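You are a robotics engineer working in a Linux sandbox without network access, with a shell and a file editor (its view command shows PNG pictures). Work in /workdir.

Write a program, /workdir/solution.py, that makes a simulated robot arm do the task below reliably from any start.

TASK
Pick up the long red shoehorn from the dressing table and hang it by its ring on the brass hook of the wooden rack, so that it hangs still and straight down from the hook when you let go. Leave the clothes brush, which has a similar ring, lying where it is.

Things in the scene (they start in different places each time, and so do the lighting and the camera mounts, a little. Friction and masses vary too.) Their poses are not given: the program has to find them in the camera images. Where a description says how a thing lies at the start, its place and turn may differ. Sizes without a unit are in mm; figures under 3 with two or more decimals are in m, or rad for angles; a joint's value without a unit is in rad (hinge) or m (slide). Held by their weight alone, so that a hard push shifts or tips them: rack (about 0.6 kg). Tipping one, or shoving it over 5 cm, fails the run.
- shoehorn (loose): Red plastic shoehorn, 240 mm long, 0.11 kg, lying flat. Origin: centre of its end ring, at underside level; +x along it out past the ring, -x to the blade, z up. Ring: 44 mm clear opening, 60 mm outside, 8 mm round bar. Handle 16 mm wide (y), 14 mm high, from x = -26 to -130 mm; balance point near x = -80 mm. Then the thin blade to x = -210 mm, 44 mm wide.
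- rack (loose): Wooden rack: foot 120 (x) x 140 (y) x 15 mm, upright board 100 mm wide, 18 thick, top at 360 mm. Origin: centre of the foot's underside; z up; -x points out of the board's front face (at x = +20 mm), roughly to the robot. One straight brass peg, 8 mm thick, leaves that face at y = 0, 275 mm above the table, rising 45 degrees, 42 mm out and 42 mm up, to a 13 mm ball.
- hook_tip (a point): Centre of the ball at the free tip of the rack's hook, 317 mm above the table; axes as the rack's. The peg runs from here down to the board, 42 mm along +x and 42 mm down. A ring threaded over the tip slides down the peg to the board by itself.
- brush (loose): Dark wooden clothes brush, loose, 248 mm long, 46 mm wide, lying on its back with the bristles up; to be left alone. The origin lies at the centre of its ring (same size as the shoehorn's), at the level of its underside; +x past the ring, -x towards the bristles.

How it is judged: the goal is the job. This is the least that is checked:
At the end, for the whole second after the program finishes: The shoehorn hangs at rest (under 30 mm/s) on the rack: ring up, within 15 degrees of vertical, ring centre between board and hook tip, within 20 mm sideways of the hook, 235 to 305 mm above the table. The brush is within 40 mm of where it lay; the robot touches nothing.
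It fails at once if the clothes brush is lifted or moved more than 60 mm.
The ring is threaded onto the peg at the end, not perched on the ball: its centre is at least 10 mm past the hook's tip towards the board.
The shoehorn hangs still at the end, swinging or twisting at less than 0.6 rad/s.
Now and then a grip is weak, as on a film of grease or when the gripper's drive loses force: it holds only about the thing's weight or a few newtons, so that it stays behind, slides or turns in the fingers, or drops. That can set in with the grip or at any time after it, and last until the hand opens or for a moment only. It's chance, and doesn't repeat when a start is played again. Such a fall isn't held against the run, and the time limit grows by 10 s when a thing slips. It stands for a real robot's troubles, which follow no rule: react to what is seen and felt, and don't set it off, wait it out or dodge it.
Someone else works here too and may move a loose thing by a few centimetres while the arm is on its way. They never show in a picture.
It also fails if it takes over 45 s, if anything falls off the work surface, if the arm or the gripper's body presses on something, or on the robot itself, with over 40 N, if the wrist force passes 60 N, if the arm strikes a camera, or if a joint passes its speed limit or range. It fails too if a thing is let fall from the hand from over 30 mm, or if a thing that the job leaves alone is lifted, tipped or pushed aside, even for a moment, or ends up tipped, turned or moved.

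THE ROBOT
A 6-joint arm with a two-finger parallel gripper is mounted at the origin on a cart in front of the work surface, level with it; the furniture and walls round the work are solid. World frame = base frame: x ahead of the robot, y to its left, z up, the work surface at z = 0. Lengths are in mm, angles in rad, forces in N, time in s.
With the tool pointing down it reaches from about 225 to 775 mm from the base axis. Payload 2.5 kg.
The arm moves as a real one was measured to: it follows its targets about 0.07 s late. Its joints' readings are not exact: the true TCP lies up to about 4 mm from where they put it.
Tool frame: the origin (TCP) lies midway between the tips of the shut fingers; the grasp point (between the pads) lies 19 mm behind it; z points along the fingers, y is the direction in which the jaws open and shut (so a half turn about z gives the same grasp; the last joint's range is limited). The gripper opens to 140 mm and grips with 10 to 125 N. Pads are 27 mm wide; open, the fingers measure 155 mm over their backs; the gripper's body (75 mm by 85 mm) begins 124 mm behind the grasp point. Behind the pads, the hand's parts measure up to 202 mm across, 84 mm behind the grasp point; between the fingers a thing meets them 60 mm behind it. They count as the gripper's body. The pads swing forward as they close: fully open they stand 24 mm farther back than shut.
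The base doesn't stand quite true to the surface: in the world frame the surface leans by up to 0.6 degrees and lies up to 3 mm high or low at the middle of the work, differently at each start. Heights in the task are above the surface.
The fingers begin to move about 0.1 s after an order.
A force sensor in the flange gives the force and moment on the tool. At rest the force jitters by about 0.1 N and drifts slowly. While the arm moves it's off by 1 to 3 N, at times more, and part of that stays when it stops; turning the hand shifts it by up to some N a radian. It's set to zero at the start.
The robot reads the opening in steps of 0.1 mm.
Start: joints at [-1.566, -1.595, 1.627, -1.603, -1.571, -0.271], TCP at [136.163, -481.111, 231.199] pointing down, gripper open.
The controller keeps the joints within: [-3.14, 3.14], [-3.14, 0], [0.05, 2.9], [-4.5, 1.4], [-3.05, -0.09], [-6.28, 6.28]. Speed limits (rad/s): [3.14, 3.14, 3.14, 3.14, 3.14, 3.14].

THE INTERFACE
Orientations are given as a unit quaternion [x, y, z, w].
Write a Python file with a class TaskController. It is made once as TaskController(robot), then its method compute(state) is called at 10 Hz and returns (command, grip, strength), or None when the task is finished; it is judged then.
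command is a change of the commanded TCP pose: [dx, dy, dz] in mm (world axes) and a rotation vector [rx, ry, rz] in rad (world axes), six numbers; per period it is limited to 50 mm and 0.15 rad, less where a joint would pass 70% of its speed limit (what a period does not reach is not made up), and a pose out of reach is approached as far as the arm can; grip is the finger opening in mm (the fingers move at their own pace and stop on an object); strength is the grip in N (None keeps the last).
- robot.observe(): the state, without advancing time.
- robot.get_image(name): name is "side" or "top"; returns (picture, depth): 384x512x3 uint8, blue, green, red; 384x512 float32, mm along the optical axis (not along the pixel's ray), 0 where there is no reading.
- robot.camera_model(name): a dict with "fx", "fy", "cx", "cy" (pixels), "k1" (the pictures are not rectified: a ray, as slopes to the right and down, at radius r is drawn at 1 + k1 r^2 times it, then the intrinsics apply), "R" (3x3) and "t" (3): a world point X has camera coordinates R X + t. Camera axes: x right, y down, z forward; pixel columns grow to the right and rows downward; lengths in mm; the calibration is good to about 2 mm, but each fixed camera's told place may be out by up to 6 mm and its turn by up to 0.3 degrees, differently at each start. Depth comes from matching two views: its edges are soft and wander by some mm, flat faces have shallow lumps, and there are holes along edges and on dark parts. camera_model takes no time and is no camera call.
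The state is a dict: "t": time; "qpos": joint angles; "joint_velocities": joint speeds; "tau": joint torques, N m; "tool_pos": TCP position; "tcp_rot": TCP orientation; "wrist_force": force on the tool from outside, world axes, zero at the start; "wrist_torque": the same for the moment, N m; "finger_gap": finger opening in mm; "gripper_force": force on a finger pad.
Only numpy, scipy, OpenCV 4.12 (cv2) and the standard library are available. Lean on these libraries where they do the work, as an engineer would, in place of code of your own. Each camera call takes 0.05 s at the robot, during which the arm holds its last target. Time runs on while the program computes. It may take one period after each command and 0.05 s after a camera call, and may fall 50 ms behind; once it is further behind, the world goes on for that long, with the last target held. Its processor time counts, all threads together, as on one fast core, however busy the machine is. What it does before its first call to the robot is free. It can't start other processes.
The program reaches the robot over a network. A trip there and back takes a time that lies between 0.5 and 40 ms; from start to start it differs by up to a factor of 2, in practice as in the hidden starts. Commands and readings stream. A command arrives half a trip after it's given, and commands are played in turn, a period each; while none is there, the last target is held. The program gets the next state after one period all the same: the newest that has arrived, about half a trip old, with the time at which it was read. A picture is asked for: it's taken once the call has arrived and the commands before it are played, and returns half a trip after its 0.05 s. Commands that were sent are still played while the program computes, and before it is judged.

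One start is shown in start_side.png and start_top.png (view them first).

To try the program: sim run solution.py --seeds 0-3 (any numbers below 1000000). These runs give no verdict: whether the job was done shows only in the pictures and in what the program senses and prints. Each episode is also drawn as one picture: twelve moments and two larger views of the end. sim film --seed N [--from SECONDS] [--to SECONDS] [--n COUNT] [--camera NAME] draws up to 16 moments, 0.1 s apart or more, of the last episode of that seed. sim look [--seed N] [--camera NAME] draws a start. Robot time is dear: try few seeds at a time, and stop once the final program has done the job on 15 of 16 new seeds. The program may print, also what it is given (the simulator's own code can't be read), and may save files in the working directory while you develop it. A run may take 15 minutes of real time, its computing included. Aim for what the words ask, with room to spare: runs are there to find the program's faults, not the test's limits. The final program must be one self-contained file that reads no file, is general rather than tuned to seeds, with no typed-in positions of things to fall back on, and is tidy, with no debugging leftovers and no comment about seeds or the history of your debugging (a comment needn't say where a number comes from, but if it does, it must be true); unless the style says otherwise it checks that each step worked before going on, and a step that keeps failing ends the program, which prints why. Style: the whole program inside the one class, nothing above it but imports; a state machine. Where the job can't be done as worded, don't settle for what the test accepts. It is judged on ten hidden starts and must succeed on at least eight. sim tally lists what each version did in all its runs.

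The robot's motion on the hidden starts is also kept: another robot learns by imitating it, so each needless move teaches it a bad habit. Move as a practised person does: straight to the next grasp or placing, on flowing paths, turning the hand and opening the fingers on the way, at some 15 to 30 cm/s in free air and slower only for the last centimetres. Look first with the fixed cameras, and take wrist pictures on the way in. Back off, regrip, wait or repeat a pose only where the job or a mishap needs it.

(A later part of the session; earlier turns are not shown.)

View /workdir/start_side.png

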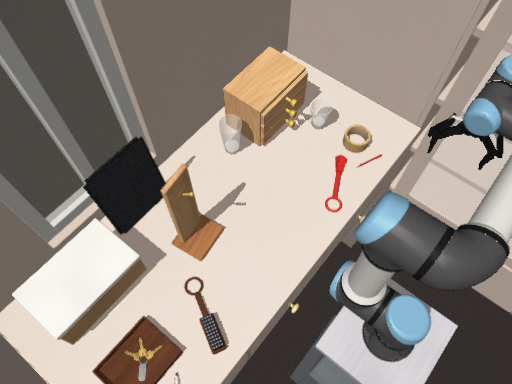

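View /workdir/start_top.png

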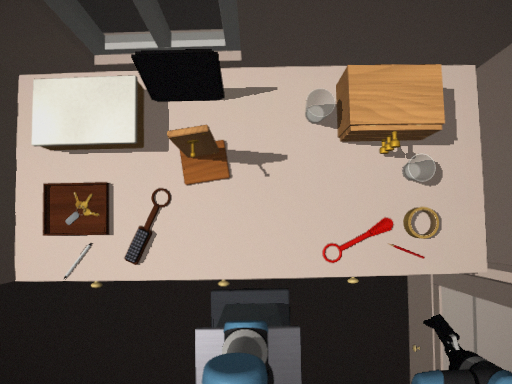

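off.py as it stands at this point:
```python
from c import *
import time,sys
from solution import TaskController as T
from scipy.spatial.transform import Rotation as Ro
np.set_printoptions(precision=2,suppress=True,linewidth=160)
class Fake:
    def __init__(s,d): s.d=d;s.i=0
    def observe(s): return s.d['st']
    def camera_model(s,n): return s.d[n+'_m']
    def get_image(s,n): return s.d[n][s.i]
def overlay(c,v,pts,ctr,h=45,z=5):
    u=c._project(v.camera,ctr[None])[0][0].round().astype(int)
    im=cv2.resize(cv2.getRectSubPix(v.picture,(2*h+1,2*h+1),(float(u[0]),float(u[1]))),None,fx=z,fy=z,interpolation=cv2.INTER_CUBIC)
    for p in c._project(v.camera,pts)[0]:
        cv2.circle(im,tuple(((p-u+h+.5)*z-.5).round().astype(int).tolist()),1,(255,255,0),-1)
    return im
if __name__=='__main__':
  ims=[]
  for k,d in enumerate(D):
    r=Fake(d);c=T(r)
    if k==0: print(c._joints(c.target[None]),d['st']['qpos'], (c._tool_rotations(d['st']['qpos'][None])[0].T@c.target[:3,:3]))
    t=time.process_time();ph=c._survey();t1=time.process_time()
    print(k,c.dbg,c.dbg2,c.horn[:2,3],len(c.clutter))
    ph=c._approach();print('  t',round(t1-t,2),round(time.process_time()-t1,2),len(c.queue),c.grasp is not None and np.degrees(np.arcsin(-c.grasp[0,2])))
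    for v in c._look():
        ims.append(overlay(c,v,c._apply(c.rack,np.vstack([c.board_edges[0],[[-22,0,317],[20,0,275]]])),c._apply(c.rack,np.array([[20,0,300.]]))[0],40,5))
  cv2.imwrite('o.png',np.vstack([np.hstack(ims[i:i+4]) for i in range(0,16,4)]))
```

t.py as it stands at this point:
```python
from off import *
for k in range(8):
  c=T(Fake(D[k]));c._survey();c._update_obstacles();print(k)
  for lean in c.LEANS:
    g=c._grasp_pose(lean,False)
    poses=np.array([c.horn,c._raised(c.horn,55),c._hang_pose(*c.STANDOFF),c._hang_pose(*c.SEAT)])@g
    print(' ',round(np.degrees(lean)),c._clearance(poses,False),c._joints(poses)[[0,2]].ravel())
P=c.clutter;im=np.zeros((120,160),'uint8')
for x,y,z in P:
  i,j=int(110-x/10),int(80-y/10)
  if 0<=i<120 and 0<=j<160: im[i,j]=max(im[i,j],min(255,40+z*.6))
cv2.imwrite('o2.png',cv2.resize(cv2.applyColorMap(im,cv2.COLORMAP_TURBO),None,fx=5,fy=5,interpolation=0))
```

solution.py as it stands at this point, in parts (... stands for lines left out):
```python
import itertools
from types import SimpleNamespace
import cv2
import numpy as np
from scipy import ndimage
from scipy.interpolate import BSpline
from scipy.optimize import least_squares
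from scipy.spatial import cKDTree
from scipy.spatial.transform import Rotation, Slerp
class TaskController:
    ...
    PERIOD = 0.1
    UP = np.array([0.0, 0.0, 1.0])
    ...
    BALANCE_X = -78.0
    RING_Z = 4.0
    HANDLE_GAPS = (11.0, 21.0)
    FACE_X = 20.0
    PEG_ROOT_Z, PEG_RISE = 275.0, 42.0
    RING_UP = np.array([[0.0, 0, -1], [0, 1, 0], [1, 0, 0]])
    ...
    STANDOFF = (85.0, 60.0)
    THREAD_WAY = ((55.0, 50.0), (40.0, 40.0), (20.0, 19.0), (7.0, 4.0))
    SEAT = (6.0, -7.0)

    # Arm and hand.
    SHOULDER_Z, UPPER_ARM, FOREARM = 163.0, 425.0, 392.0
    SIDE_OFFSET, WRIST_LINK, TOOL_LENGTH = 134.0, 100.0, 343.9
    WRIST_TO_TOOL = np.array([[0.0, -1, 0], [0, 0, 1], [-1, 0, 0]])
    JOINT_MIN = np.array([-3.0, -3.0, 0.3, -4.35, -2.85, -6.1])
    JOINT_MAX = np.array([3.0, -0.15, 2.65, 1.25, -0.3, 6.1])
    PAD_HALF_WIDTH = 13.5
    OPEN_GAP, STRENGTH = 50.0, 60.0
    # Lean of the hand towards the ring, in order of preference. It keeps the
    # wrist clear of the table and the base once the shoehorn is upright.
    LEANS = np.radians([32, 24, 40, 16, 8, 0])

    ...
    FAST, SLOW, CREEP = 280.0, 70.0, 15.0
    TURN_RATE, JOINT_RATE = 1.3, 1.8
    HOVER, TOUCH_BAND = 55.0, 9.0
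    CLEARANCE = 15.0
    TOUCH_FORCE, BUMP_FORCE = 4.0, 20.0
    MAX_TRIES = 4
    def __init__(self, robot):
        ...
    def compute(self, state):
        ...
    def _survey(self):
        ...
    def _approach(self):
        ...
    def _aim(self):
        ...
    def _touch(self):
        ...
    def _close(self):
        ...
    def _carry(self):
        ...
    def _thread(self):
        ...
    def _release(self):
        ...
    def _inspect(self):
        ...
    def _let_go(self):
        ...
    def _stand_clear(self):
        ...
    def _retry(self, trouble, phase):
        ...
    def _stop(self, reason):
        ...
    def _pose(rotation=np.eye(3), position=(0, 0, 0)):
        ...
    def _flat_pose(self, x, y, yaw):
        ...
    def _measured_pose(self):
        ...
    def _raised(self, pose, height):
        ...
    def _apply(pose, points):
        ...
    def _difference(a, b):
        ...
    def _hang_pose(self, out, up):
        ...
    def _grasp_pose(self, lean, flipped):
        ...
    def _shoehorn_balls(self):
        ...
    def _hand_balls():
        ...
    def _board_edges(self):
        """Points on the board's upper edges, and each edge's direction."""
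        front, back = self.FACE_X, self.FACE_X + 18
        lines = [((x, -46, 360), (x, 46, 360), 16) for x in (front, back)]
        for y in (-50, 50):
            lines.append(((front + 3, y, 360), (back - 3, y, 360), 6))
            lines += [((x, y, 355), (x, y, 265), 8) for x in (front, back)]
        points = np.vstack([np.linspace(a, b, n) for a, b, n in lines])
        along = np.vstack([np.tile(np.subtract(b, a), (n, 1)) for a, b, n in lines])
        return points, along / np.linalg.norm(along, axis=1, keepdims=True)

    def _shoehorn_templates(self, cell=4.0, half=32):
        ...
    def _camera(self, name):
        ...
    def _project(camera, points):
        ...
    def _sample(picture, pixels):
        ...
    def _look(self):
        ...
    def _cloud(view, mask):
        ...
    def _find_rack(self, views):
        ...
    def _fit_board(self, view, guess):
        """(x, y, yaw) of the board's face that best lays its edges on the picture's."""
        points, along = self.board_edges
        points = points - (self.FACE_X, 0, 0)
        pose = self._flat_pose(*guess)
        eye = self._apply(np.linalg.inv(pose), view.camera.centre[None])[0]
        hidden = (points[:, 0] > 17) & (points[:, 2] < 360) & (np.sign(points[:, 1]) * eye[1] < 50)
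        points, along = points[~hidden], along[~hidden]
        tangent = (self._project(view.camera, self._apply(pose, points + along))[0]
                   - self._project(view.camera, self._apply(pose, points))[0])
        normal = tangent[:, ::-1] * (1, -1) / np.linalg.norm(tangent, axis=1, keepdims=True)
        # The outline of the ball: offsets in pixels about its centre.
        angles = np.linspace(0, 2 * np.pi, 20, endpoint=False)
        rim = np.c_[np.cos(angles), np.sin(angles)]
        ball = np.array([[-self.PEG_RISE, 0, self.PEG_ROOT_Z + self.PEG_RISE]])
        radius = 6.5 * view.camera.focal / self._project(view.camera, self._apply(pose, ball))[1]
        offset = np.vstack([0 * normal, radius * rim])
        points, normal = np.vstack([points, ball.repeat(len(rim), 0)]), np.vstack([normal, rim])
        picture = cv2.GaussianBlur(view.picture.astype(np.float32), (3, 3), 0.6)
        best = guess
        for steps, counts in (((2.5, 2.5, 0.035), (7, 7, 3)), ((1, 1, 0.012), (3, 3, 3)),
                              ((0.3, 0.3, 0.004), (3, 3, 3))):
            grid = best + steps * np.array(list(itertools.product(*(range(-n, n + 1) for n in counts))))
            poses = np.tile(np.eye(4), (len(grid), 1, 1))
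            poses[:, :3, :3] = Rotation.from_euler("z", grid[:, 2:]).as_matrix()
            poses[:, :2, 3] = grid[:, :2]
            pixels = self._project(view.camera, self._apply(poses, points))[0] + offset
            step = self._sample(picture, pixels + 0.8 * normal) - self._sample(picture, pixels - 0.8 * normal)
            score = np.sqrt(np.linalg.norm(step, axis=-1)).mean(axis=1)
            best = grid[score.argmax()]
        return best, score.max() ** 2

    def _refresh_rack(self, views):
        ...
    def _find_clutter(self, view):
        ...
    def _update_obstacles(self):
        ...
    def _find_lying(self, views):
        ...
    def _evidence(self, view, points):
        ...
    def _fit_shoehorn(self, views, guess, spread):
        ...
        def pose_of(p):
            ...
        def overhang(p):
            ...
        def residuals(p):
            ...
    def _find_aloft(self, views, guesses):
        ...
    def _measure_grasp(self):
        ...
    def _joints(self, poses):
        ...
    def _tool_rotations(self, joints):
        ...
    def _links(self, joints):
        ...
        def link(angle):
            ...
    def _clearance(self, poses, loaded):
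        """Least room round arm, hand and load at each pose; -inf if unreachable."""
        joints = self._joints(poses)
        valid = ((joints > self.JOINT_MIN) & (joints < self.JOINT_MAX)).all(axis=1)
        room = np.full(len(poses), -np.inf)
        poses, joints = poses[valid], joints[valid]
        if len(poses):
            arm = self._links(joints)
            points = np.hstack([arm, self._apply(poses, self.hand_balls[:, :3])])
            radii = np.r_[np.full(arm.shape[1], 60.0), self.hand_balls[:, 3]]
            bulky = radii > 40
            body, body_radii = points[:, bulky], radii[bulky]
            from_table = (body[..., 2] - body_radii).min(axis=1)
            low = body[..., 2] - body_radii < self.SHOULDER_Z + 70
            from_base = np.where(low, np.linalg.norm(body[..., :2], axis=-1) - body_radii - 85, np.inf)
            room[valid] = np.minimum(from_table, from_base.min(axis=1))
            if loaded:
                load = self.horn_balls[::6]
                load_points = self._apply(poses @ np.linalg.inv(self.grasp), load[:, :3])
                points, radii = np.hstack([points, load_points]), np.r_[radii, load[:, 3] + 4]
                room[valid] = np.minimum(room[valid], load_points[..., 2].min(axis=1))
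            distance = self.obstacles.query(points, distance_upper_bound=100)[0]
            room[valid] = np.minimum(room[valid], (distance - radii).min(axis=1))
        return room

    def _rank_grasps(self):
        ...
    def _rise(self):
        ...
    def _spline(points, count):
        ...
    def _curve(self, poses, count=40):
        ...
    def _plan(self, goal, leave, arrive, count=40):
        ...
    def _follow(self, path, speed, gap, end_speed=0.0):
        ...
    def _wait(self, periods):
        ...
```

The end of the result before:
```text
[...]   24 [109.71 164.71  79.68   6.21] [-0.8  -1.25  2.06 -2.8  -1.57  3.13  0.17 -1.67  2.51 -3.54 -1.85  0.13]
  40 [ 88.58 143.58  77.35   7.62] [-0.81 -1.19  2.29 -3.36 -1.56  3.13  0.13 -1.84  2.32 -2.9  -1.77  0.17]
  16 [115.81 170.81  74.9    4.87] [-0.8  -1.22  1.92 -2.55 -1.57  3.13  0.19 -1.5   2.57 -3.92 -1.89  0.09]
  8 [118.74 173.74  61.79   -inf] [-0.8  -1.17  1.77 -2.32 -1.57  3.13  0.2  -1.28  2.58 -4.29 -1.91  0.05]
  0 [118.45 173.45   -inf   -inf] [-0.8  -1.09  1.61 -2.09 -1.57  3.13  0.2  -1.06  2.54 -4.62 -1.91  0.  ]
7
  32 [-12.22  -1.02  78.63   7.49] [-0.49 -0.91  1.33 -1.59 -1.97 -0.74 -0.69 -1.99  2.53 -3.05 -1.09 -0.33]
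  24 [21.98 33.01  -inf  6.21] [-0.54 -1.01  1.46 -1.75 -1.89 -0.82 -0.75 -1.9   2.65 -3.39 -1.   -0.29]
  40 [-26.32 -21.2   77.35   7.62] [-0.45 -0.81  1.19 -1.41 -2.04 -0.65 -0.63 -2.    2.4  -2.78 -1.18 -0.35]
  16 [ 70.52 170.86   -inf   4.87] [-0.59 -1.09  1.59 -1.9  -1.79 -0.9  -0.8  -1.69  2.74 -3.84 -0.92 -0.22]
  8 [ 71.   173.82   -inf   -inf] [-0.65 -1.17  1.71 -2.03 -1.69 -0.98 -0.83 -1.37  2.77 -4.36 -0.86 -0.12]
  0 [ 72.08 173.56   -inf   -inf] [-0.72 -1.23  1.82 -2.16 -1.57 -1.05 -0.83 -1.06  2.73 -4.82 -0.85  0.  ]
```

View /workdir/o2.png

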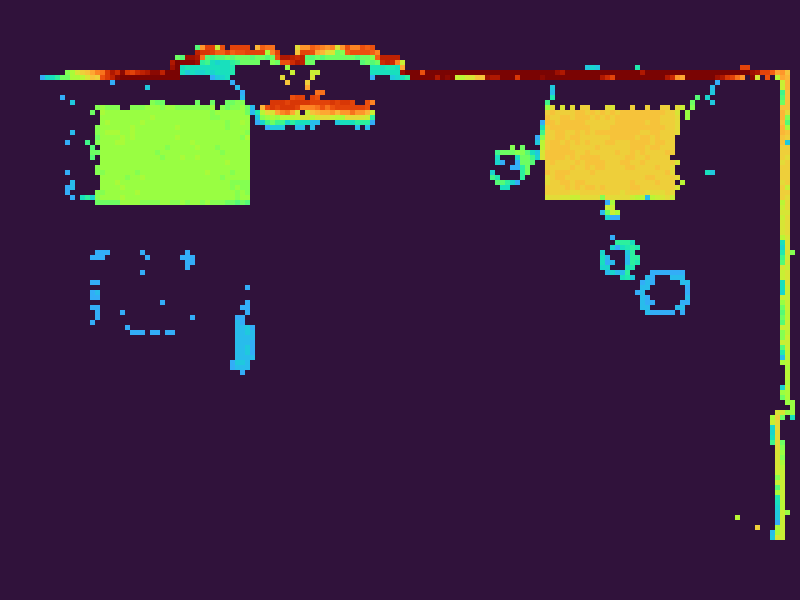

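```bash
cd /workdir; python3 - <<'E'
s=open('solution.py').read()
s=s.replace("2.65, 1.25","2.8, 1.25")
s=s.replace("""            room[valid] = np.minimum(from_table, from_base.min(axis=1))
""","""            upper = np.linspace(self.SHOULDER_Z * self.UP + 0 * arm[:, 0], arm[:, 0], 12, axis=1)
            upper += (arm[:, -1] - arm[:, -3])[:, None]
            from_arm = np.linalg.norm(body[:, 5:, None] - upper[:, None], axis=-1).min(axis=2) - body_radii[5:] - 56
            room[valid] = np.min([from_table, from_base.min(axis=1), from_arm.min(axis=1)], axis=0)
""")
open('solution.py','w').write(s)
E
cat > t.py <<'E'
from off import *
rows=[]
for k in range(8):
  c=T(Fake(D[k]));v=c._look();c._find_rack(v);f=c.dbg[1]
  c=T(Fake(D[k]));v=c._look();r=[]
  for vv,ff in zip(v,f):
    P=c._flat_pose(ff[0],ff[1],ff[2])
    r.append(overlay(c,vv,c._apply(P,np.vstack([c.board_edges[0],[[-22,0,317],[20,0,275]]])-[20,0,0]),c._apply(P,np.array([[-10,0,325.]]))[0],28,8))
  rows.append(np.hstack(r))
cv2.imwrite('o.png',np.vstack([np.hstack(rows[i:i+2]) for i in (0,2,4,6)]))
E
python3 t.py
```

View /workdir/o.png

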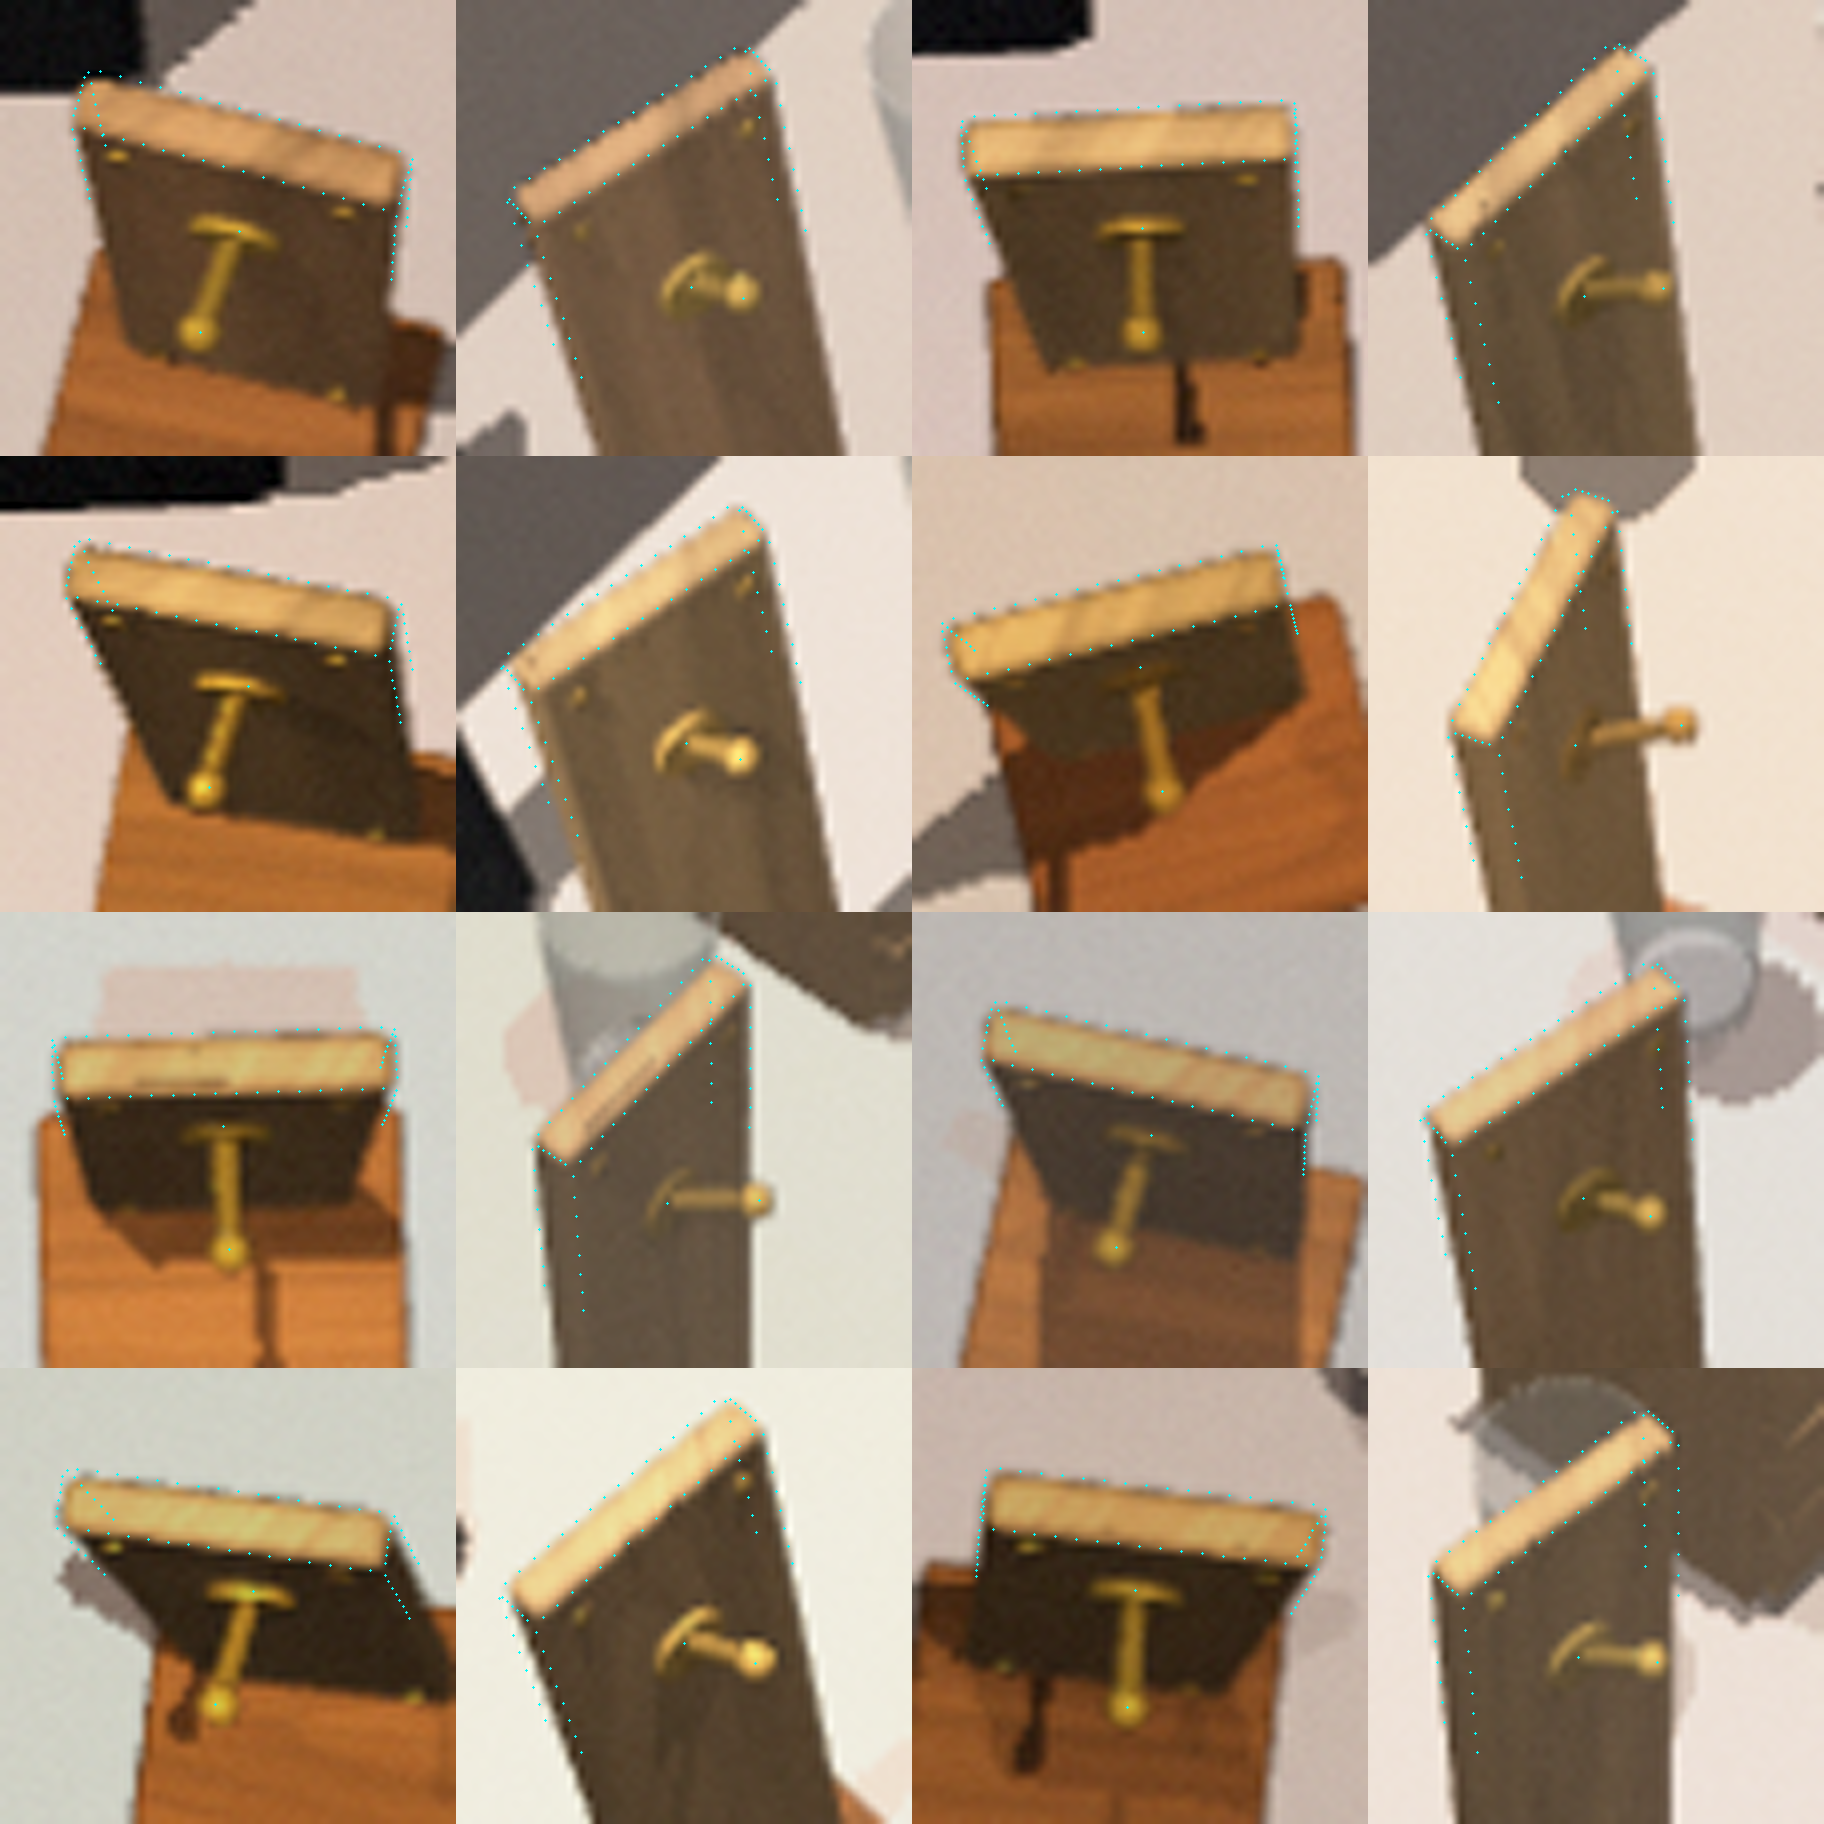

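```bash
cd /workdir; python3 - <<'E'
s=open('solution.py').read()
s=s.replace('''        front, back = self.FACE_X, self.FACE_X + 18
        lines = [((x, -46, 360), (x, 46, 360), 16) for x in (front, back)]
        for y in (-50, 50):
            lines.append(((front + 3, y, 360), (back - 3, y, 360), 6))
            lines += [((x, y, 355), (x, y, 265), 8) for x in (front, back)]''','''        front, back = self.FACE_X + 0.7, self.FACE_X + 17.3     # the edges are rounded
        lines = [((x, -46, 359.3), (x, 46, 359.3), 16) for x in (front, back)]
        for y in (-49.3, 49.3):
            lines.append(((front + 3, y, 359.3), (back - 3, y, 359.3), 5))
            lines += [((x, y, 350), (x, y, 265), 10) for x in (front, back)]''')
s=s.replace('''        hidden = (points[:, 0] > 17) & (points[:, 2] < 360) & (np.sign(points[:, 1]) * eye[1] < 50)
        points, along = points[~hidden], along[~hidden]
''','''        side_seen = np.sign(points[:, 1]) * eye[1] > 50
        outline = (along[:, 2] == 0) | (side_seen == (points[:, 0] > 9))
        points, along = points[outline], along[outline]
''')
open('solution.py','w').write(s)
E
OMP_NUM_THREADS=1 python3 off.py | cut -c1-150
cat > mk.sh <<'E'
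#!/bin/bash
# wraps solution.py with logging
sed 's/^class TaskController/class Base/' solution.py > dev.py
cat >> dev.py <<'X'

import pickle, os
class TaskController(Base):
    def __init__(s, robot):
        s.log=dict(st=[],looks=[]); s.fn='/workdir/logs/%03d.pkl'%len(os.listdir('/workdir/logs'))
        np.set_printoptions(precision=2,suppress=True,linewidth=200)
        s.log['m']={n:robot.camera_model(n) for n in('top','side')}
        super().__init__(robot); print(s.fn)
    def _look(s):
        v=super()._look()
        s.log['looks'].append(dict(t=s.state['t'],st=s.state,phase=s.phase.__name__,target=s.target,grasp=s.grasp,rack=s.rack,horn=s.horn,ims=[(x.picture,x.depth) for x in v],centres=[x.camera.centre.copy() for x in v]))
        return v
    def compute(s, st):
        ph=s.phase.__name__ if s.phase else None; n=len(s.log['looks']); 
        r=super().compute(st)
        s.log['st'].append((st,s.target,s.gap,ph))
        if len(s.log['looks'])>n:
            f=lambda P: None if P is None else np.r_[P[:3,3],np.degrees(np.arctan2(P[1,0],P[0,0]))].round(1)
            g=s.grasp
            print('%.1f'%st['t'],s.log['looks'][-1]['phase'],'rack',f(s.rack),'horn',f(s.horn),'grasp',None if g is None else np.r_[g[:3,3],np.degrees(np.arcsin(-g[0,2]))].round(1),'gap %.1f'%st['finger_gap'],getattr(s,'note',''))
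        if r is None: pickle.dump(s.log,open(s.fn,'wb'))
        return r
X
E
chmod +x mk.sh; mkdir -p logs; ./mk.sh; sim run dev.py --seeds 0-1; ls pics
```

```text
[[-1.57 -1.59  1.63 -1.6  -1.57 -0.27]] [-1.57 -1.59  1.63 -1.6  -1.57 -0.27] [[ 1. -0.  0.]
 [ 0.  1.  0.]
 [-0. -0.  1.]]
0 (array([734.52,  17.32,  -0.17]), (array([738.82,  14.82,  -0.26]), array([727.32,  22.02,  -0.23])), (np.float32(84.670425), np.float32(72.62662)))
  t 0.15 0.01 31 32.0
1 (array([721.77,  21.42,   0.08]), (array([720.77,  22.42,   0.04]), array([720.77,  23.92,   0.08])), (np.float32(85.46988), np.float32(89.09208))) 
  t 0.14 0.01 20 32.0
2 (array([724.86,  62.32,  -0.23]), (array([723.86,  58.52,  -0.22]), array([723.66,  66.62,  -0.2 ])), (np.float32(97.168594), np.float32(85.39906)))
  t 0.15 0.01 24 32.0
3 (array([583.55,  55.06,   0.21]), (array([579.55,  62.96,   0.22]), array([580.75,  54.66,   0.24])), (np.float32(69.74267), np.float32(91.95155))) 
  t 0.15 0.01 22 32.0
4 (array([616.89, -29.63,   0.04]), (array([611.59, -27.83,   0.  ]), array([614.09, -28.63,   0.04])), (np.float32(77.2087), np.float32(86.49868))) (
  t 0.15 0.01 36 32.0
5 (array([640.04,  11.93,  -0.2 ]), (array([639.04,   7.73,  -0.21]), array([641.54,  11.33,  -0.19])), (np.float32(65.96372), np.float32(78.81676))) 
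  t 0.15 0.01 32 32.0
6 (array([633.32, 119.65,  -0.11]), (array([631.82, 120.05,  -0.16]), array([631.82, 121.15,  -0.12])), (np.float32(86.13383), np.float32(106.08887)))
  t 0.15 0.01 22 32.0
7 (array([637.82, -81.4 ,  -0.14]), (array([637.22, -82.4 ,  -0.14]), array([635.62, -79.9 ,  -0.1 ])), (np.float32(80.59114), np.float32(80.19976))) 
  t 0.15 0.01 23 24.000000000000004
seed 0: ran (13.16 s, 0.33 s of it while the program computed)
  peaks (forces smoothed over 0.04 s; joint_speed as a share of its limit): {'wrist_N': 29.08, 'joint_speed': 0.35}
  printed:
    /workdir/logs/000.pkl
    0.1 _survey rack [713.7  23.4   0.  -14.1] horn [577.  -25.7   0.   95.9] grasp [-89.4   0.    8.7  32. ] gap 140.0 
    3.5 _aim rack [713.6  23.4   0.  -14.2] horn [577.  -25.7   0.   95.9] grasp [-89.4   0.    8.7  32. ] gap 50.0 
    8.5 _thread rack [713.6  23.4   0.  -14.2] horn [577.  -25.7   0.   95.9] grasp [-86.7  -5.    5.4  33.3] gap 12.1 
    10.5 _release rack [713.6  23.4   0.  -14.1] horn [577.  -25.7   0.   95.9] grasp [-86.   -4.2   4.7  32.3] gap 12.1 
    11.7 _inspect rack [713.8  23.3   0.  -14.1] horn [577.  -25.7   0.   95.9] grasp [-86.   -4.2   4.7  32.3] gap 50.0 
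seed 1: ran (12.5 s, 0.34 s of it while the program computed)
  peaks (forces smoothed over 0.04 s; joint_speed as a share of its limit): {'wrist_N': 13.41, 'joint_speed': 0.38}
  printed:
    /workdir/logs/000.pkl
    0.1 _survey rack [560.6  54.4   0.   13.3] horn [ 535.7 -322.8    0.    37.4] grasp [-89.4   0.    8.7  32. ] gap 140.0 
    2.6 _aim rack [560.6  54.3   0.   13. ] horn [ 535.7 -322.8    0.    37.4] grasp [-89.4   0.    8.7  32. ] gap 50.0 
    7.7 _thread rack [560.6  54.3   0.   12.9] horn [ 535.7 -322.8    0.    37.4] grasp [-95.4  -3.3   5.9  32.2] gap 12.0 
    9.8 _release rack [561.2  54.3   0.   12.6] horn [ 535.7 -322.8    0.    37.4] grasp [-95.   -3.7   6.1  31.7] gap 12.0 
    11.1 _inspect rack [561.2  54.6   0.   12.4] horn [ 535.7 -322.8    0.    37.4] grasp [-95.   -3.7   6.1  31.7] gap 50.0 
seed 0 drawn, picture: /workdir/pics/film_10_0.png
seed 1 drawn, picture: /workdir/pics/film_10_1.png
2 run
film_10_0.png
film_10_1.png
```

View /workdir/pics/film_10_0.png

```bash
cd /workdir; cat > lg.py <<'E'
import pickle,sys,numpy as np
from scipy.spatial.transform import Rotation as R
np.set_printoptions(precision=1,suppress=True,linewidth=200)
L=pickle.load(open(sys.argv[1],'rb'));a,b=(float(x) for x in (sys.argv[2:4] or (0,99)))
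for st,T,g,ph in L['st']:
    if a<=st['t']<=b: print('%.2f'%st['t'],ph,T[:3,3],st['tool_pos']-T[:3,3],'%.3f'%(R.from_quat(st['tcp_rot']).inv()*R.from_matrix(T[:3,:3])).magnitude(),'F',st['wrist_force'],st['wrist_torque']*100,'g %.0f %.1f %.1f'%(g,st['finger_gap'],st['gripper_force']))
E
python3 lg.py logs/000.pkl
```

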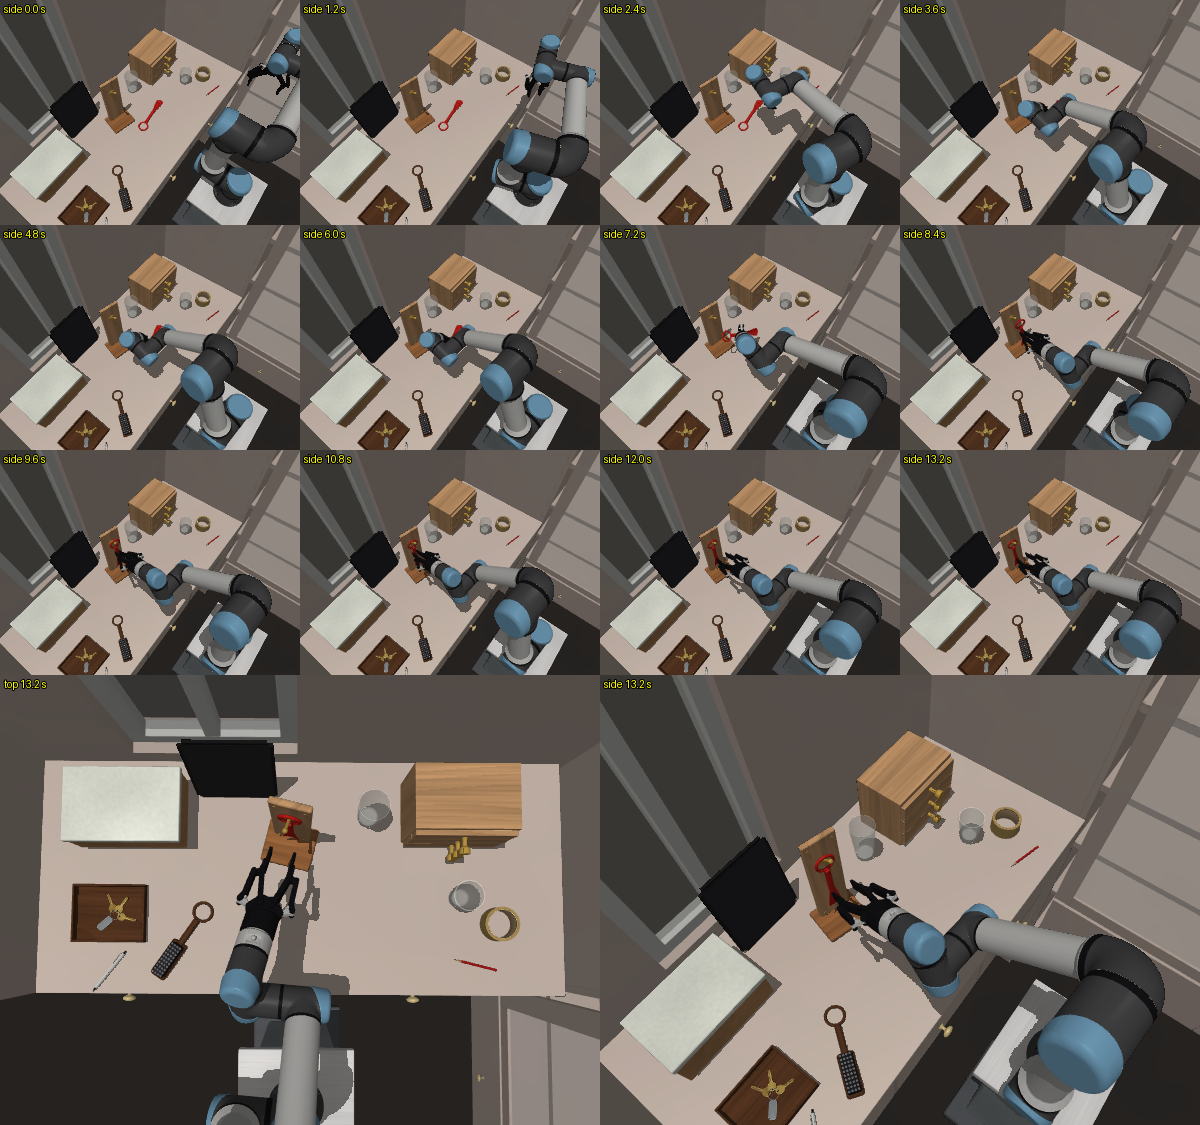

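```text
0.11 _survey [ 137.9 -479.7  230.7] [-1.7 -1.4  0.4] 0.005 F [-0.1  0.1  0. ] [ 0.5  0.4 -0.3] g 50 140.0 0.0
0.47 _aim [ 143.1 -475.5  229.4] [-6.4 -5.2  1.6] 0.020 F [-0.2 -0.4 -0.4] [-1.5  2.7 -0.3] g 50 140.0 0.0
0.57 _aim [ 153.4 -467.1  226.7] [-14.  -11.4   3.6] 0.044 F [-1.1  0.1 -1.2] [-4.6  6.7  0.7] g 50 119.7 0.0
0.68 _aim [ 168.9 -454.5  222.6] [-22.9 -18.7   5.9] 0.089 F [-2.1 -0.3 -0. ] [-6.8  9.2 -0.4] g 50 94.8 0.0
0.78 _aim [ 187.8 -439.   217.7] [-30.1 -24.6   7.8] 0.136 F [-2.8 -0.3  0.4] [-6.5 10.   0. ] g 50 69.8 0.0
0.88 _aim [ 208.5 -422.2  212.2] [-34.3 -28.2   9. ] 0.168 F [-2.5 -0.4 -0.4] [-3.4  7.2  0.4] g 50 50.3 0.0
0.97 _aim [ 229.1 -405.4  206.8] [-35.5 -29.3   9.4] 0.179 F [-4.  -0.5 -0.4] [0.6 4.2 0.3] g 50 50.0 0.0
1.07 _aim [ 249.8 -388.6  201.3] [-35.6 -29.3   9.5] 0.182 F [-4.4  0.5 -0.1] [2.8 3.6 1.1] g 50 50.0 0.0
1.18 _aim [ 270.4 -371.8  195.7] [-35.5 -29.3   9.6] 0.183 F [-5.1 -1.1 -0.2] [5.4 4.3 1.1] g 50 50.0 0.0
1.27 _aim [ 291.1 -355.   190.1] [-35.5 -29.2   9.7] 0.185 F [-6.9 -0.9  0. ] [5.4 4.7 1. ] g 50 50.0 0.0
1.38 _aim [ 311.7 -338.2  184.4] [-35.5 -29.2   9.8] 0.188 F [-7.5 -0.4 -1.2] [6.7 6.7 1.7] g 50 50.0 0.0
1.48 _aim [ 332.3 -321.4  178.6] [-35.5 -29.2   9.9] 0.191 F [-8.6 -1.7  0.1] [8.5 8.6 2.6] g 50 50.0 0.0
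1.57 _aim [ 352.9 -304.6  172.7] [-35.5 -29.2  10.1] 0.194 F [-9.9 -2.3  0.1] [9.  8.9 3.4] g 50 50.0 0.0
1.68 _aim [ 373.4 -287.9  166.7] [-35.5 -29.2  10.3] 0.198 F [-10.8  -3.9   0.1] [ 9.6 10.6  3.4] g 50 50.0 0.0
1.77 _aim [ 394.  -271.1  160.6] [-35.4 -29.2  10.6] 0.203 F [-11.6  -3.5   0.1] [10.1 12.1  4.3] g 50 50.0 0.0
1.88 _aim [ 414.5 -254.4  154.2] [-35.4 -29.2  10.9] 0.209 F [-11.7  -5.5   0.5] [11.4 13.3  4.9] g 50 50.0 0.0
1.98 _aim [ 434.7 -238.   147.7] [-35.1 -28.9  11.2] 0.215 F [-12.5  -7.3   0.8] [12.8 13.2  4.7] g 50 50.0 0.0
2.08 _aim [ 454.2 -222.1  141.2] [-34.1 -28.1  11.3] 0.218 F [-13.1  -8.    0.8] [13.1 16.7  5.8] g 50 50.0 0.0
2.17 _aim [ 472.6 -207.1  134.7] [-32.5 -26.8  11.3] 0.218 F [-14.3  -9.1   1.2] [14.5 16.1  6.7] g 50 50.0 0.0
2.27 _aim [ 490.  -193.   128.3] [-30.8 -25.4  11.2] 0.218 F [-13.1  -9.9   2. ] [14.9 19.4  8. ] g 50 50.0 0.0
2.38 _aim [ 506.2 -179.7  121.9] [-28.9 -23.8  11.2] 0.218 F [-14.3 -12.1   1.9] [15.6 20.9  7. ] g 50 50.0 0.0
2.48 _aim [ 521.3 -167.5  115.5] [-26.8 -22.1  11.1] 0.218 F [-13.7 -13.    2. ] [17.9 20.1  7. ] g 50 50.0 0.0
2.58 _aim [ 535.  -156.3  109.1] [-24.6 -20.3  11. ] 0.218 F [-13.2 -14.7   3. ] [18.7 21.2  8.1] g 50 50.0 0.0
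2.67 _aim [ 547.3 -146.3  102.8] [-22.3 -18.3  11. ] 0.218 F [-12.  -15.2   2.7] [21.1 22.6  7.4] g 50 50.0 0.0
2.77 _aim [ 558.1 -137.5   96.5] [-19.7 -16.3  10.9] 0.218 F [-11.  -16.3   2.3] [22.9 24.8  7.4] g 50 50.0 0.0
2.88 _aim [ 567.3 -130.    90.2] [-17.1 -14.1  10.8] 0.218 F [-10.4 -18.1   3.7] [24.9 24.7  7.7] g 50 50.0 0.0
2.98 _aim [ 574.5 -124.2   84.3] [-13.8 -11.4  10.4] 0.208 F [ -9.5 -18.7   4.3] [26.8 25.5  7.9] g 50 50.0 0.0
3.08 _aim [ 579.9 -119.8   78.6] [-10.6  -8.7   9.9] 0.180 F [ -8.5 -18.6   5.1] [29.2 27.7  7.9] g 50 50.0 0.0
3.17 _aim [ 584.1 -116.3   72. ] [-8.2 -6.6 10.6] 0.133 F [ -8.  -19.9   4.6] [31.  31.2  6.6] g 50 50.0 0.0
3.27 _aim [ 585.9 -114.9   65.9] [-4.9 -3.9 10.8] 0.065 F [ -7.  -20.1   5.8] [31.3 34.3  5.2] g 50 50.0 0.0
3.38 _aim [ 586.2 -114.6   63.7] [-1.8 -1.2  6.6] 0.017 F [ -6.9 -20.6   5.2] [33.9 35.6  5.8] g 50 50.0 0.0
3.48 _aim [ 586.2 -114.6   61.4] [-0.4 -0.1  4. ] 0.002 F [ -6.5 -20.1   5.3] [35.1 36.3  4.3] g 50 50.0 0.0
3.78 _touch [ 586.2 -114.6   54.5] [ 0.1 -0.   8.5] 0.000 F [ -6.5 -20.6   6. ] [28.  34.9  5. ] g 50 50.0 0.0
3.88 _touch [ 586.2 -114.6   45.3] [ 0.2 -0.  14.2] 0.001 F [ -6.  -20.6   6.2] [25.4 33.4  5.1] g 50 50.0 0.0
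3.98 _touch [ 586.2 -114.6   36.1] [ 0.1 -0.  15.9] 0.000 F [ -6.5 -20.2   6.4] [27.8 34.9  4.5] g 50 50.0 0.0
4.08 _touch [ 586.2 -114.6   26.9] [ 0.1 -0.  16. ] 0.000 F [ -6.1 -20.8   5.8] [30.5 35.1  4.9] g 50 50.0 0.0
4.18 _touch [ 586.2 -114.6   20. ] [ 0.  -0.  13.6] 0.000 F [ -6.1 -20.9   5.5] [30.9 34.7  4.5] g 50 50.0 0.0
4.28 _touch [ 586.2 -114.6   17.7] [-0.1  0.   7.4] 0.000 F [ -6.1 -20.4   5.2] [32.1 34.5  5. ] g 50 50.0 0.0
4.38 _touch [ 586.2 -114.6   16.2] [-0.2  0.   3.2] 0.001 F [ -6.8 -20.4   4.8] [34.6 36.4  4.1] g 50 50.0 0.0
4.48 _touch [ 586.2 -114.6   14.7] [-0.1 -0.   2.5] 0.000 F [ -6.3 -20.2   5.6] [30.4 34.1  5.6] g 50 50.0 0.0
4.58 _touch [ 586.2 -114.6   13.2] [-0.  -0.   2.6] 0.000 F [ -6.1 -20.4   5.8] [28.8 34.   5.4] g 50 50.0 0.0
4.68 _touch [ 586.2 -114.6   11.7] [-0.  -0.   2.6] 0.000 F [ -6.7 -20.7   6.1] [29.3 34.6  4.8] g 50 50.0 0.0
4.78 _touch [ 586.2 -114.6   10.2] [-0.  -0.   2.6] 0.000 F [ -6.5 -20.5   5.5] [30.4 35.3  5.3] g 50 50.0 0.0
4.88 _touch [ 586.2 -114.6    8.7] [-0.   0.   2.6] 0.000 F [ -6.3 -20.5   5.8] [29.6 34.   5.2] g 50 50.0 0.0
4.98 _touch [ 586.2 -114.6    7.2] [-0.  -0.   2.6] 0.000 F [ -6.2 -20.3   5.5] [29.9 35.5  5.3] g 50 50.0 0.0
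5.08 _touch [ 586.2 -114.6    5.7] [ 0.  -0.   2.6] 0.000 F [ -6.2 -20.5   5.6] [30.7 34.7  4.7] g 50 50.0 0.0
5.18 _touch [ 586.2 -114.6    4.2] [ 0.  -0.   2.6] 0.000 F [ -6.4 -20.7   5.7] [29.1 36.1  4.1] g 50 50.0 0.0
5.28 _touch [ 586.2 -114.6    2.7] [ 0.  -0.   2.6] 0.000 F [ -6.7 -20.    8.6] [-5.5 47.  -3. ] g 50 50.0 1.6
5.38 _touch [ 586.2 -114.6    7.7] [ 0.3 -0.2 -3. ] 0.002 F [-16.9 -10.8  29. ] [ -87.5  336.2 -173.2] g 50 50.0 11.6
5.48 _close [ 586.2 -114.6    7.7] [ 0.1 -0.  -2.3] 0.001 F [ -8.2 -19.7   8.3] [  2.7  92.1 -29.3] g 0 50.0 1.6
5.58 _close [ 586.2 -114.6    7.7] [ 0.2  0.  -0. ] 0.001 F [ -6.2 -20.5   5.7] [27.3 32.9  5.4] g 0 50.0 0.0
5.68 _close [ 586.2 -114.6    7.7] [0.1 0.  0.1] 0.000 F [ -6.1 -20.5   5.4] [30.3 34.5  4.9] g 0 29.7 0.0
5.78 _close [ 586.2 -114.6    7.7] [ 0.2 -0.1  0.3] 0.001 F [ -6.4 -20.2   7.4] [-4.9 39.4  1.8] g 0 12.1 60.1
5.88 _close [ 586.2 -114.6   10. ] [ 0.2 -0.1 -2. ] 0.001 F [ -6.4 -19.9   7.8] [-3.9 34.9  4.1] g 0 12.1 60.1
5.98 _thread [ 586.2 -114.5   16.8] [-0.1 -0.1 -8.4] 0.004 F [ -6.4 -20.2   4. ] [52.2 38.2  4. ] g 0 12.1 59.8
6.08 _thread [ 586.2 -113.9   30.4] [ -0.3  -0.5 -18.7] 0.015 F [ -6.2 -19.7   3.1] [55.2 37.3  3.6] g 0 12.1 59.8
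6.18 _thread [ 586.5 -112.1   50.7] [ -0.6  -2.1 -30.4] 0.052 F [ -6.4 -20.5   3.7] [54.3 37.3  4.9] g 0 12.1 59.7
6.28 _thread [ 587.  -108.1   74.2] [ -0.9  -5.3 -38.6] 0.133 F [ -7.3 -20.5   3.2] [53.7 37.8  5.9] g 0 12.1 59.7
6.38 _thread [ 587.7 -102.3   94.9] [ -1.   -8.6 -38. ] 0.198 F [ -6.8 -20.8   3.4] [46.4 41.6  5. ] g 0 12.1 59.7
6.48 _thread [588.7 -95.1 112.3] [ -1.2 -11.3 -32.7] 0.216 F [ -8.5 -20.6   3.4] [39.6 52.1 -0. ] g 0 12.1 59.7
6.58 _thread [589.7 -86.7 127.4] [ -1.6 -13.5 -28. ] 0.218 F [ -9.5 -20.2   2.5] [38.5 65.3 -7.2] g 0 12.1 59.7
6.68 _thread [591.  -77.2 140.6] [ -1.9 -15.6 -24.3] 0.218 F [ -8.5 -19.5   2. ] [ 38.9  78.4 -11.3] g 0 12.1 59.8
6.78 _thread [592.3 -66.7 152.3] [ -2.1 -17.3 -21.3] 0.218 F [-10.9 -19.3   0.3] [ 36.9  92.5 -14.3] g 0 12.1 59.8
6.88 _thread [593.7 -55.6 162.7] [ -2.3 -18.7 -19. ] 0.218 F [-10.2 -18.2   0.5] [ 37.3 102.3 -17.8] g 0 12.1 59.7
6.98 _thread [595.2 -44.  172.4] [ -2.5 -19.7 -17.4] 0.218 F [-11.3 -17.3  -1.5] [ 39.3 116.  -21.6] g 0 12.1 59.7
7.08 _thread [596.7 -32.1 181.7] [ -2.6 -20.3 -16.5] 0.218 F [-11.3 -16.6  -2.7] [ 39.5 126.9 -23.3] g 0 12.1 59.7
7.18 _thread [598.3 -20.1 191. ] [ -2.6 -20.6 -16.2] 0.218 F [-11.9 -15.2  -3.6] [ 40.8 137.6 -24.5] g 0 12.1 59.7
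7.28 _thread [600.1  -8.4 200.2] [ -2.9 -20.4 -16.1] 0.218 F [-11.3 -15.   -5.4] [ 40.2 149.4 -25.6] g 0 12.1 59.7
7.38 _thread [602.2   2.8 209. ] [ -3.4 -19.8 -15.7] 0.218 F [-11.1 -13.9  -6. ] [ 41.1 159.3 -26.4] g 0 12.1 59.7
7.48 _thread [605.   13.2 217.3] [ -4.2 -18.6 -14.9] 0.218 F [-10.8 -12.4  -7.1] [ 42.7 169.3 -27.6] g 0 12.1 59.7
7.58 _thread [608.5  22.5 225. ] [ -5.4 -16.9 -13.9] 0.218 F [ -9.5 -11.8  -8.4] [ 42.7 179.  -25.7] g 0 12.1 59.7
7.68 _thread [613.   30.3 231.7] [ -7.  -14.6 -12.5] 0.218 F [-10.6 -10.8  -8.3] [ 42.8 187.  -24.2] g 0 12.1 59.7
7.78 _thread [618.8  36.4 237.4] [ -8.9 -11.8 -10.8] 0.218 F [-8.7 -8.8 -9.3] [ 44.6 195.5 -22. ] g 0 12.1 59.7
7.88 _thread [625.3  40.1 241.4] [-10.6  -8.2  -8.3] 0.208 F [-8.4 -8.  -8.5] [ 42.5 202.  -20.3] g 0 12.1 59.8
7.98 _thread [632.1  41.6 243.8] [-11.5  -4.2  -5.6] 0.180 F [-8.3 -7.6 -9.3] [ 41.6 207.9 -18.4] g 0 12.1 59.8
8.08 _thread [638.5  41.6 245.1] [-11.3  -1.1  -3.3] 0.134 F [-6.7 -5.8 -9.3] [ 41.2 214.7 -16.2] g 0 12.1 59.8
8.18 _thread [643.8  40.8 245.5] [-10.    0.7  -1.7] 0.080 F [-6.5 -5.5 -9.3] [ 40.  219.3 -15.2] g 0 12.1 59.8
8.28 _thread [646.   40.4 245.6] [-6.2  0.9 -0.9] 0.036 F [-5.8 -5.1 -9.4] [ 37.9 221.1 -15. ] g 0 12.1 59.8
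8.38 _thread [646.   40.4 245.6] [-1.9  0.2 -0.6] 0.010 F [-5.8 -5.1 -8.9] [ 36.7 220.1 -14.5] g 0 12.1 59.8
8.48 _thread [647.6  39.8 245.2] [-1.8  0.6 -0. ] 0.001 F [-5.4 -5.1 -8.9] [ 35.1 220.2 -14.4] g 0 12.1 59.8
8.71 _release [652.3  37.8 244. ] [-5.8  2.4  1.2] 0.000 F [-5.7 -5.1 -8.8] [ 36.9 220.9 -13. ] g 0 12.1 59.8
8.81 _release [658.5  35.3 242.4] [-9.5  4.   2.2] 0.001 F [-5.8 -4.7 -9. ] [ 37.3 221.3 -12.4] g 0 12.1 59.8
8.91 _release [664.7  32.8 240.6] [-10.7   4.4   2.8] 0.002 F [-5.8 -5.2 -8.7] [ 36.9 220.  -12.8] g 0 12.1 59.8
9.01 _release [670.9  30.5 238.6] [-10.8   4.2   3.2] 0.002 F [-5.8 -5.  -8.5] [ 35.1 220.1 -13.8] g 0 12.1 59.8
9.11 _release [677.   28.2 236.3] [-10.7   4.    3.6] 0.002 F [-6.1 -5.1 -9. ] [ 36.6 219.9 -13.7] g 0 12.1 59.8
9.21 _release [683.   26.2 233.3] [-10.4   3.7   4.4] 0.003 F [-6.1 -5.5 -9.1] [ 36.6 218.8 -14.5] g 0 12.1 59.8
9.31 _release [688.5  24.6 229.6] [-10.    3.1   5.7] 0.004 F [-5.6 -5.4 -8.9] [ 35.5 219.  -14.2] g 0 12.1 59.8
9.41 _release [693.7  23.3 225.1] [-9.3  2.5  7. ] 0.005 F [-6.  -5.  -8.3] [ 34.5 218.7 -13.6] g 0 12.1 59.8
9.51 _release [698.6  22.1 220.4] [-8.7  2.2  7.7] 0.005 F [-5.6 -4.9 -9.1] [ 35.4 216.6 -14.3] g 0 12.1 59.8
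9.61 _release [703.3  20.9 215.5] [-8.4  2.1  8.1] 0.005 F [-5.1 -5.3 -8.1] [ 35.4 217.4 -13.4] g 0 12.1 59.8
9.71 _release [707.9  19.7 210.5] [-8.1  2.1  8.4] 0.005 F [-5.8 -5.2 -9. ] [ 35.2 217.1 -13.9] g 0 12.1 59.8
9.81 _release [712.4  18.6 205.4] [-7.9  2.   8.6] 0.002 F [-5.7 -5.3 -8.5] [ 34.8 216.3 -14.3] g 0 12.1 59.8
9.91 _release [716.8  17.5 200.1] [-7.7  1.9  8.9] 0.000 F [-5.9 -4.9 -8.5] [ 35.3 214.4 -13.4] g 0 12.1 59.8
10.01 _release [720.5  16.5 194.4] [-7.   1.8  9.4] 0.000 F [-6.2 -4.8 -9.2] [ 34.5 217.7 -13.9] g 0 12.1 59.8
10.11 _release [723.3  15.8 188.1] [-5.5  1.4 10.3] 0.000 F [-5.7 -4.8 -8.3] [ 35.1 214.1 -12.7] g 0 12.1 59.8
10.21 _release [724.4  15.5 183. ] [-3.2  0.8  9.4] 0.000 F [-6.  -4.8 -8.8] [ 33.2 216.  -14.2] g 0 12.1 59.8
10.31 _release [724.6  15.5 181.3] [-1.2  0.3  5.2] 0.001 F [-5.4 -5.5 -8.8] [ 35.8 215.9 -14.6] g 0 12.1 59.8
10.41 _release [724.6  15.5 181.3] [-0.3  0.   1. ] 0.001 F [-5.6 -4.9 -8.6] [ 33.4 208.6 -14.2] g 0 12.1 59.8
10.51 _release [724.6  15.5 181.3] [ 0.1 -0.1  0.3] 0.001 F [-5.2 -4.8 -5.7] [ 13.8 132.8 -15.2] g 20 12.1 59.9
10.73 _inspect [724.6  15.5 181.3] [ 0.1 -0.1  0.3] 0.001 F [-5.4 -5.  -6.7] [ 17.4 150.5 -18.7] g 24 12.1 59.9
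10.83 _inspect [724.6  15.5 181.3] [ 0.  -0.   0.1] 0.000 F [-5.7 -4.9 -7.6] [ 29.6 191.1 -13.2] g 30 19.9 0.0
10.93 _inspect [724.6  15.5 181.3] [-0. -0. -0.] 0.000 F [-5.5 -4.9 -7.7] [ 29.8 190.1 -13.1] g 40 23.9 0.0
11.03 _inspect [721.4  16.3 183.5] [ 3.2 -0.8 -2.2] 0.000 F [-5.7 -4.9 -7.5] [ 28.8 190.5 -13.3] g 50 30.0 0.0
11.13 _inspect [711.7  18.7 190.1] [11.9 -3.  -8.2] 0.000 F [-5.3 -5.5 -8.1] [ 27.9 191.8 -14.1] g 50 39.9 0.0
11.23 _inspect [698.7  22.  198.9] [ 19.7  -5.1 -13.7] 0.001 F [-4.8 -4.7 -8.7] [ 28.3 193.8 -14.6] g 50 49.9 0.0
11.33 _inspect [685.7  25.3 207.6] [ 22.3  -5.7 -15.3] 0.001 F [-5.5 -5.4 -8.7] [ 28.6 191.9 -13.5] g 50 50.0 0.0
11.43 _inspect [672.7  28.5 216.4] [ 22.5  -5.7 -15.2] 0.000 F [-4.9 -5.3 -9.2] [ 28.1 191.7 -13.9] g 50 50.0 0.0
11.53 _inspect [663.  31. 223.] [ 19.2  -4.8 -12.9] 0.000 F [-5.3 -5.4 -8.1] [ 29.5 190.4 -14.1] g 50 50.0 0.0
11.63 _inspect [659.8  31.8 225.2] [10.6 -2.6 -6.9] 0.000 F [-5.7 -5.5 -7.1] [ 28.1 191.9 -13.8] g 50 50.0 0.0
11.73 _inspect [659.8  31.8 225.2] [ 2.8 -0.6 -1.4] 0.001 F [-5.  -5.4 -7.7] [ 27.3 190.1 -13.8] g 50 50.0 0.0
```

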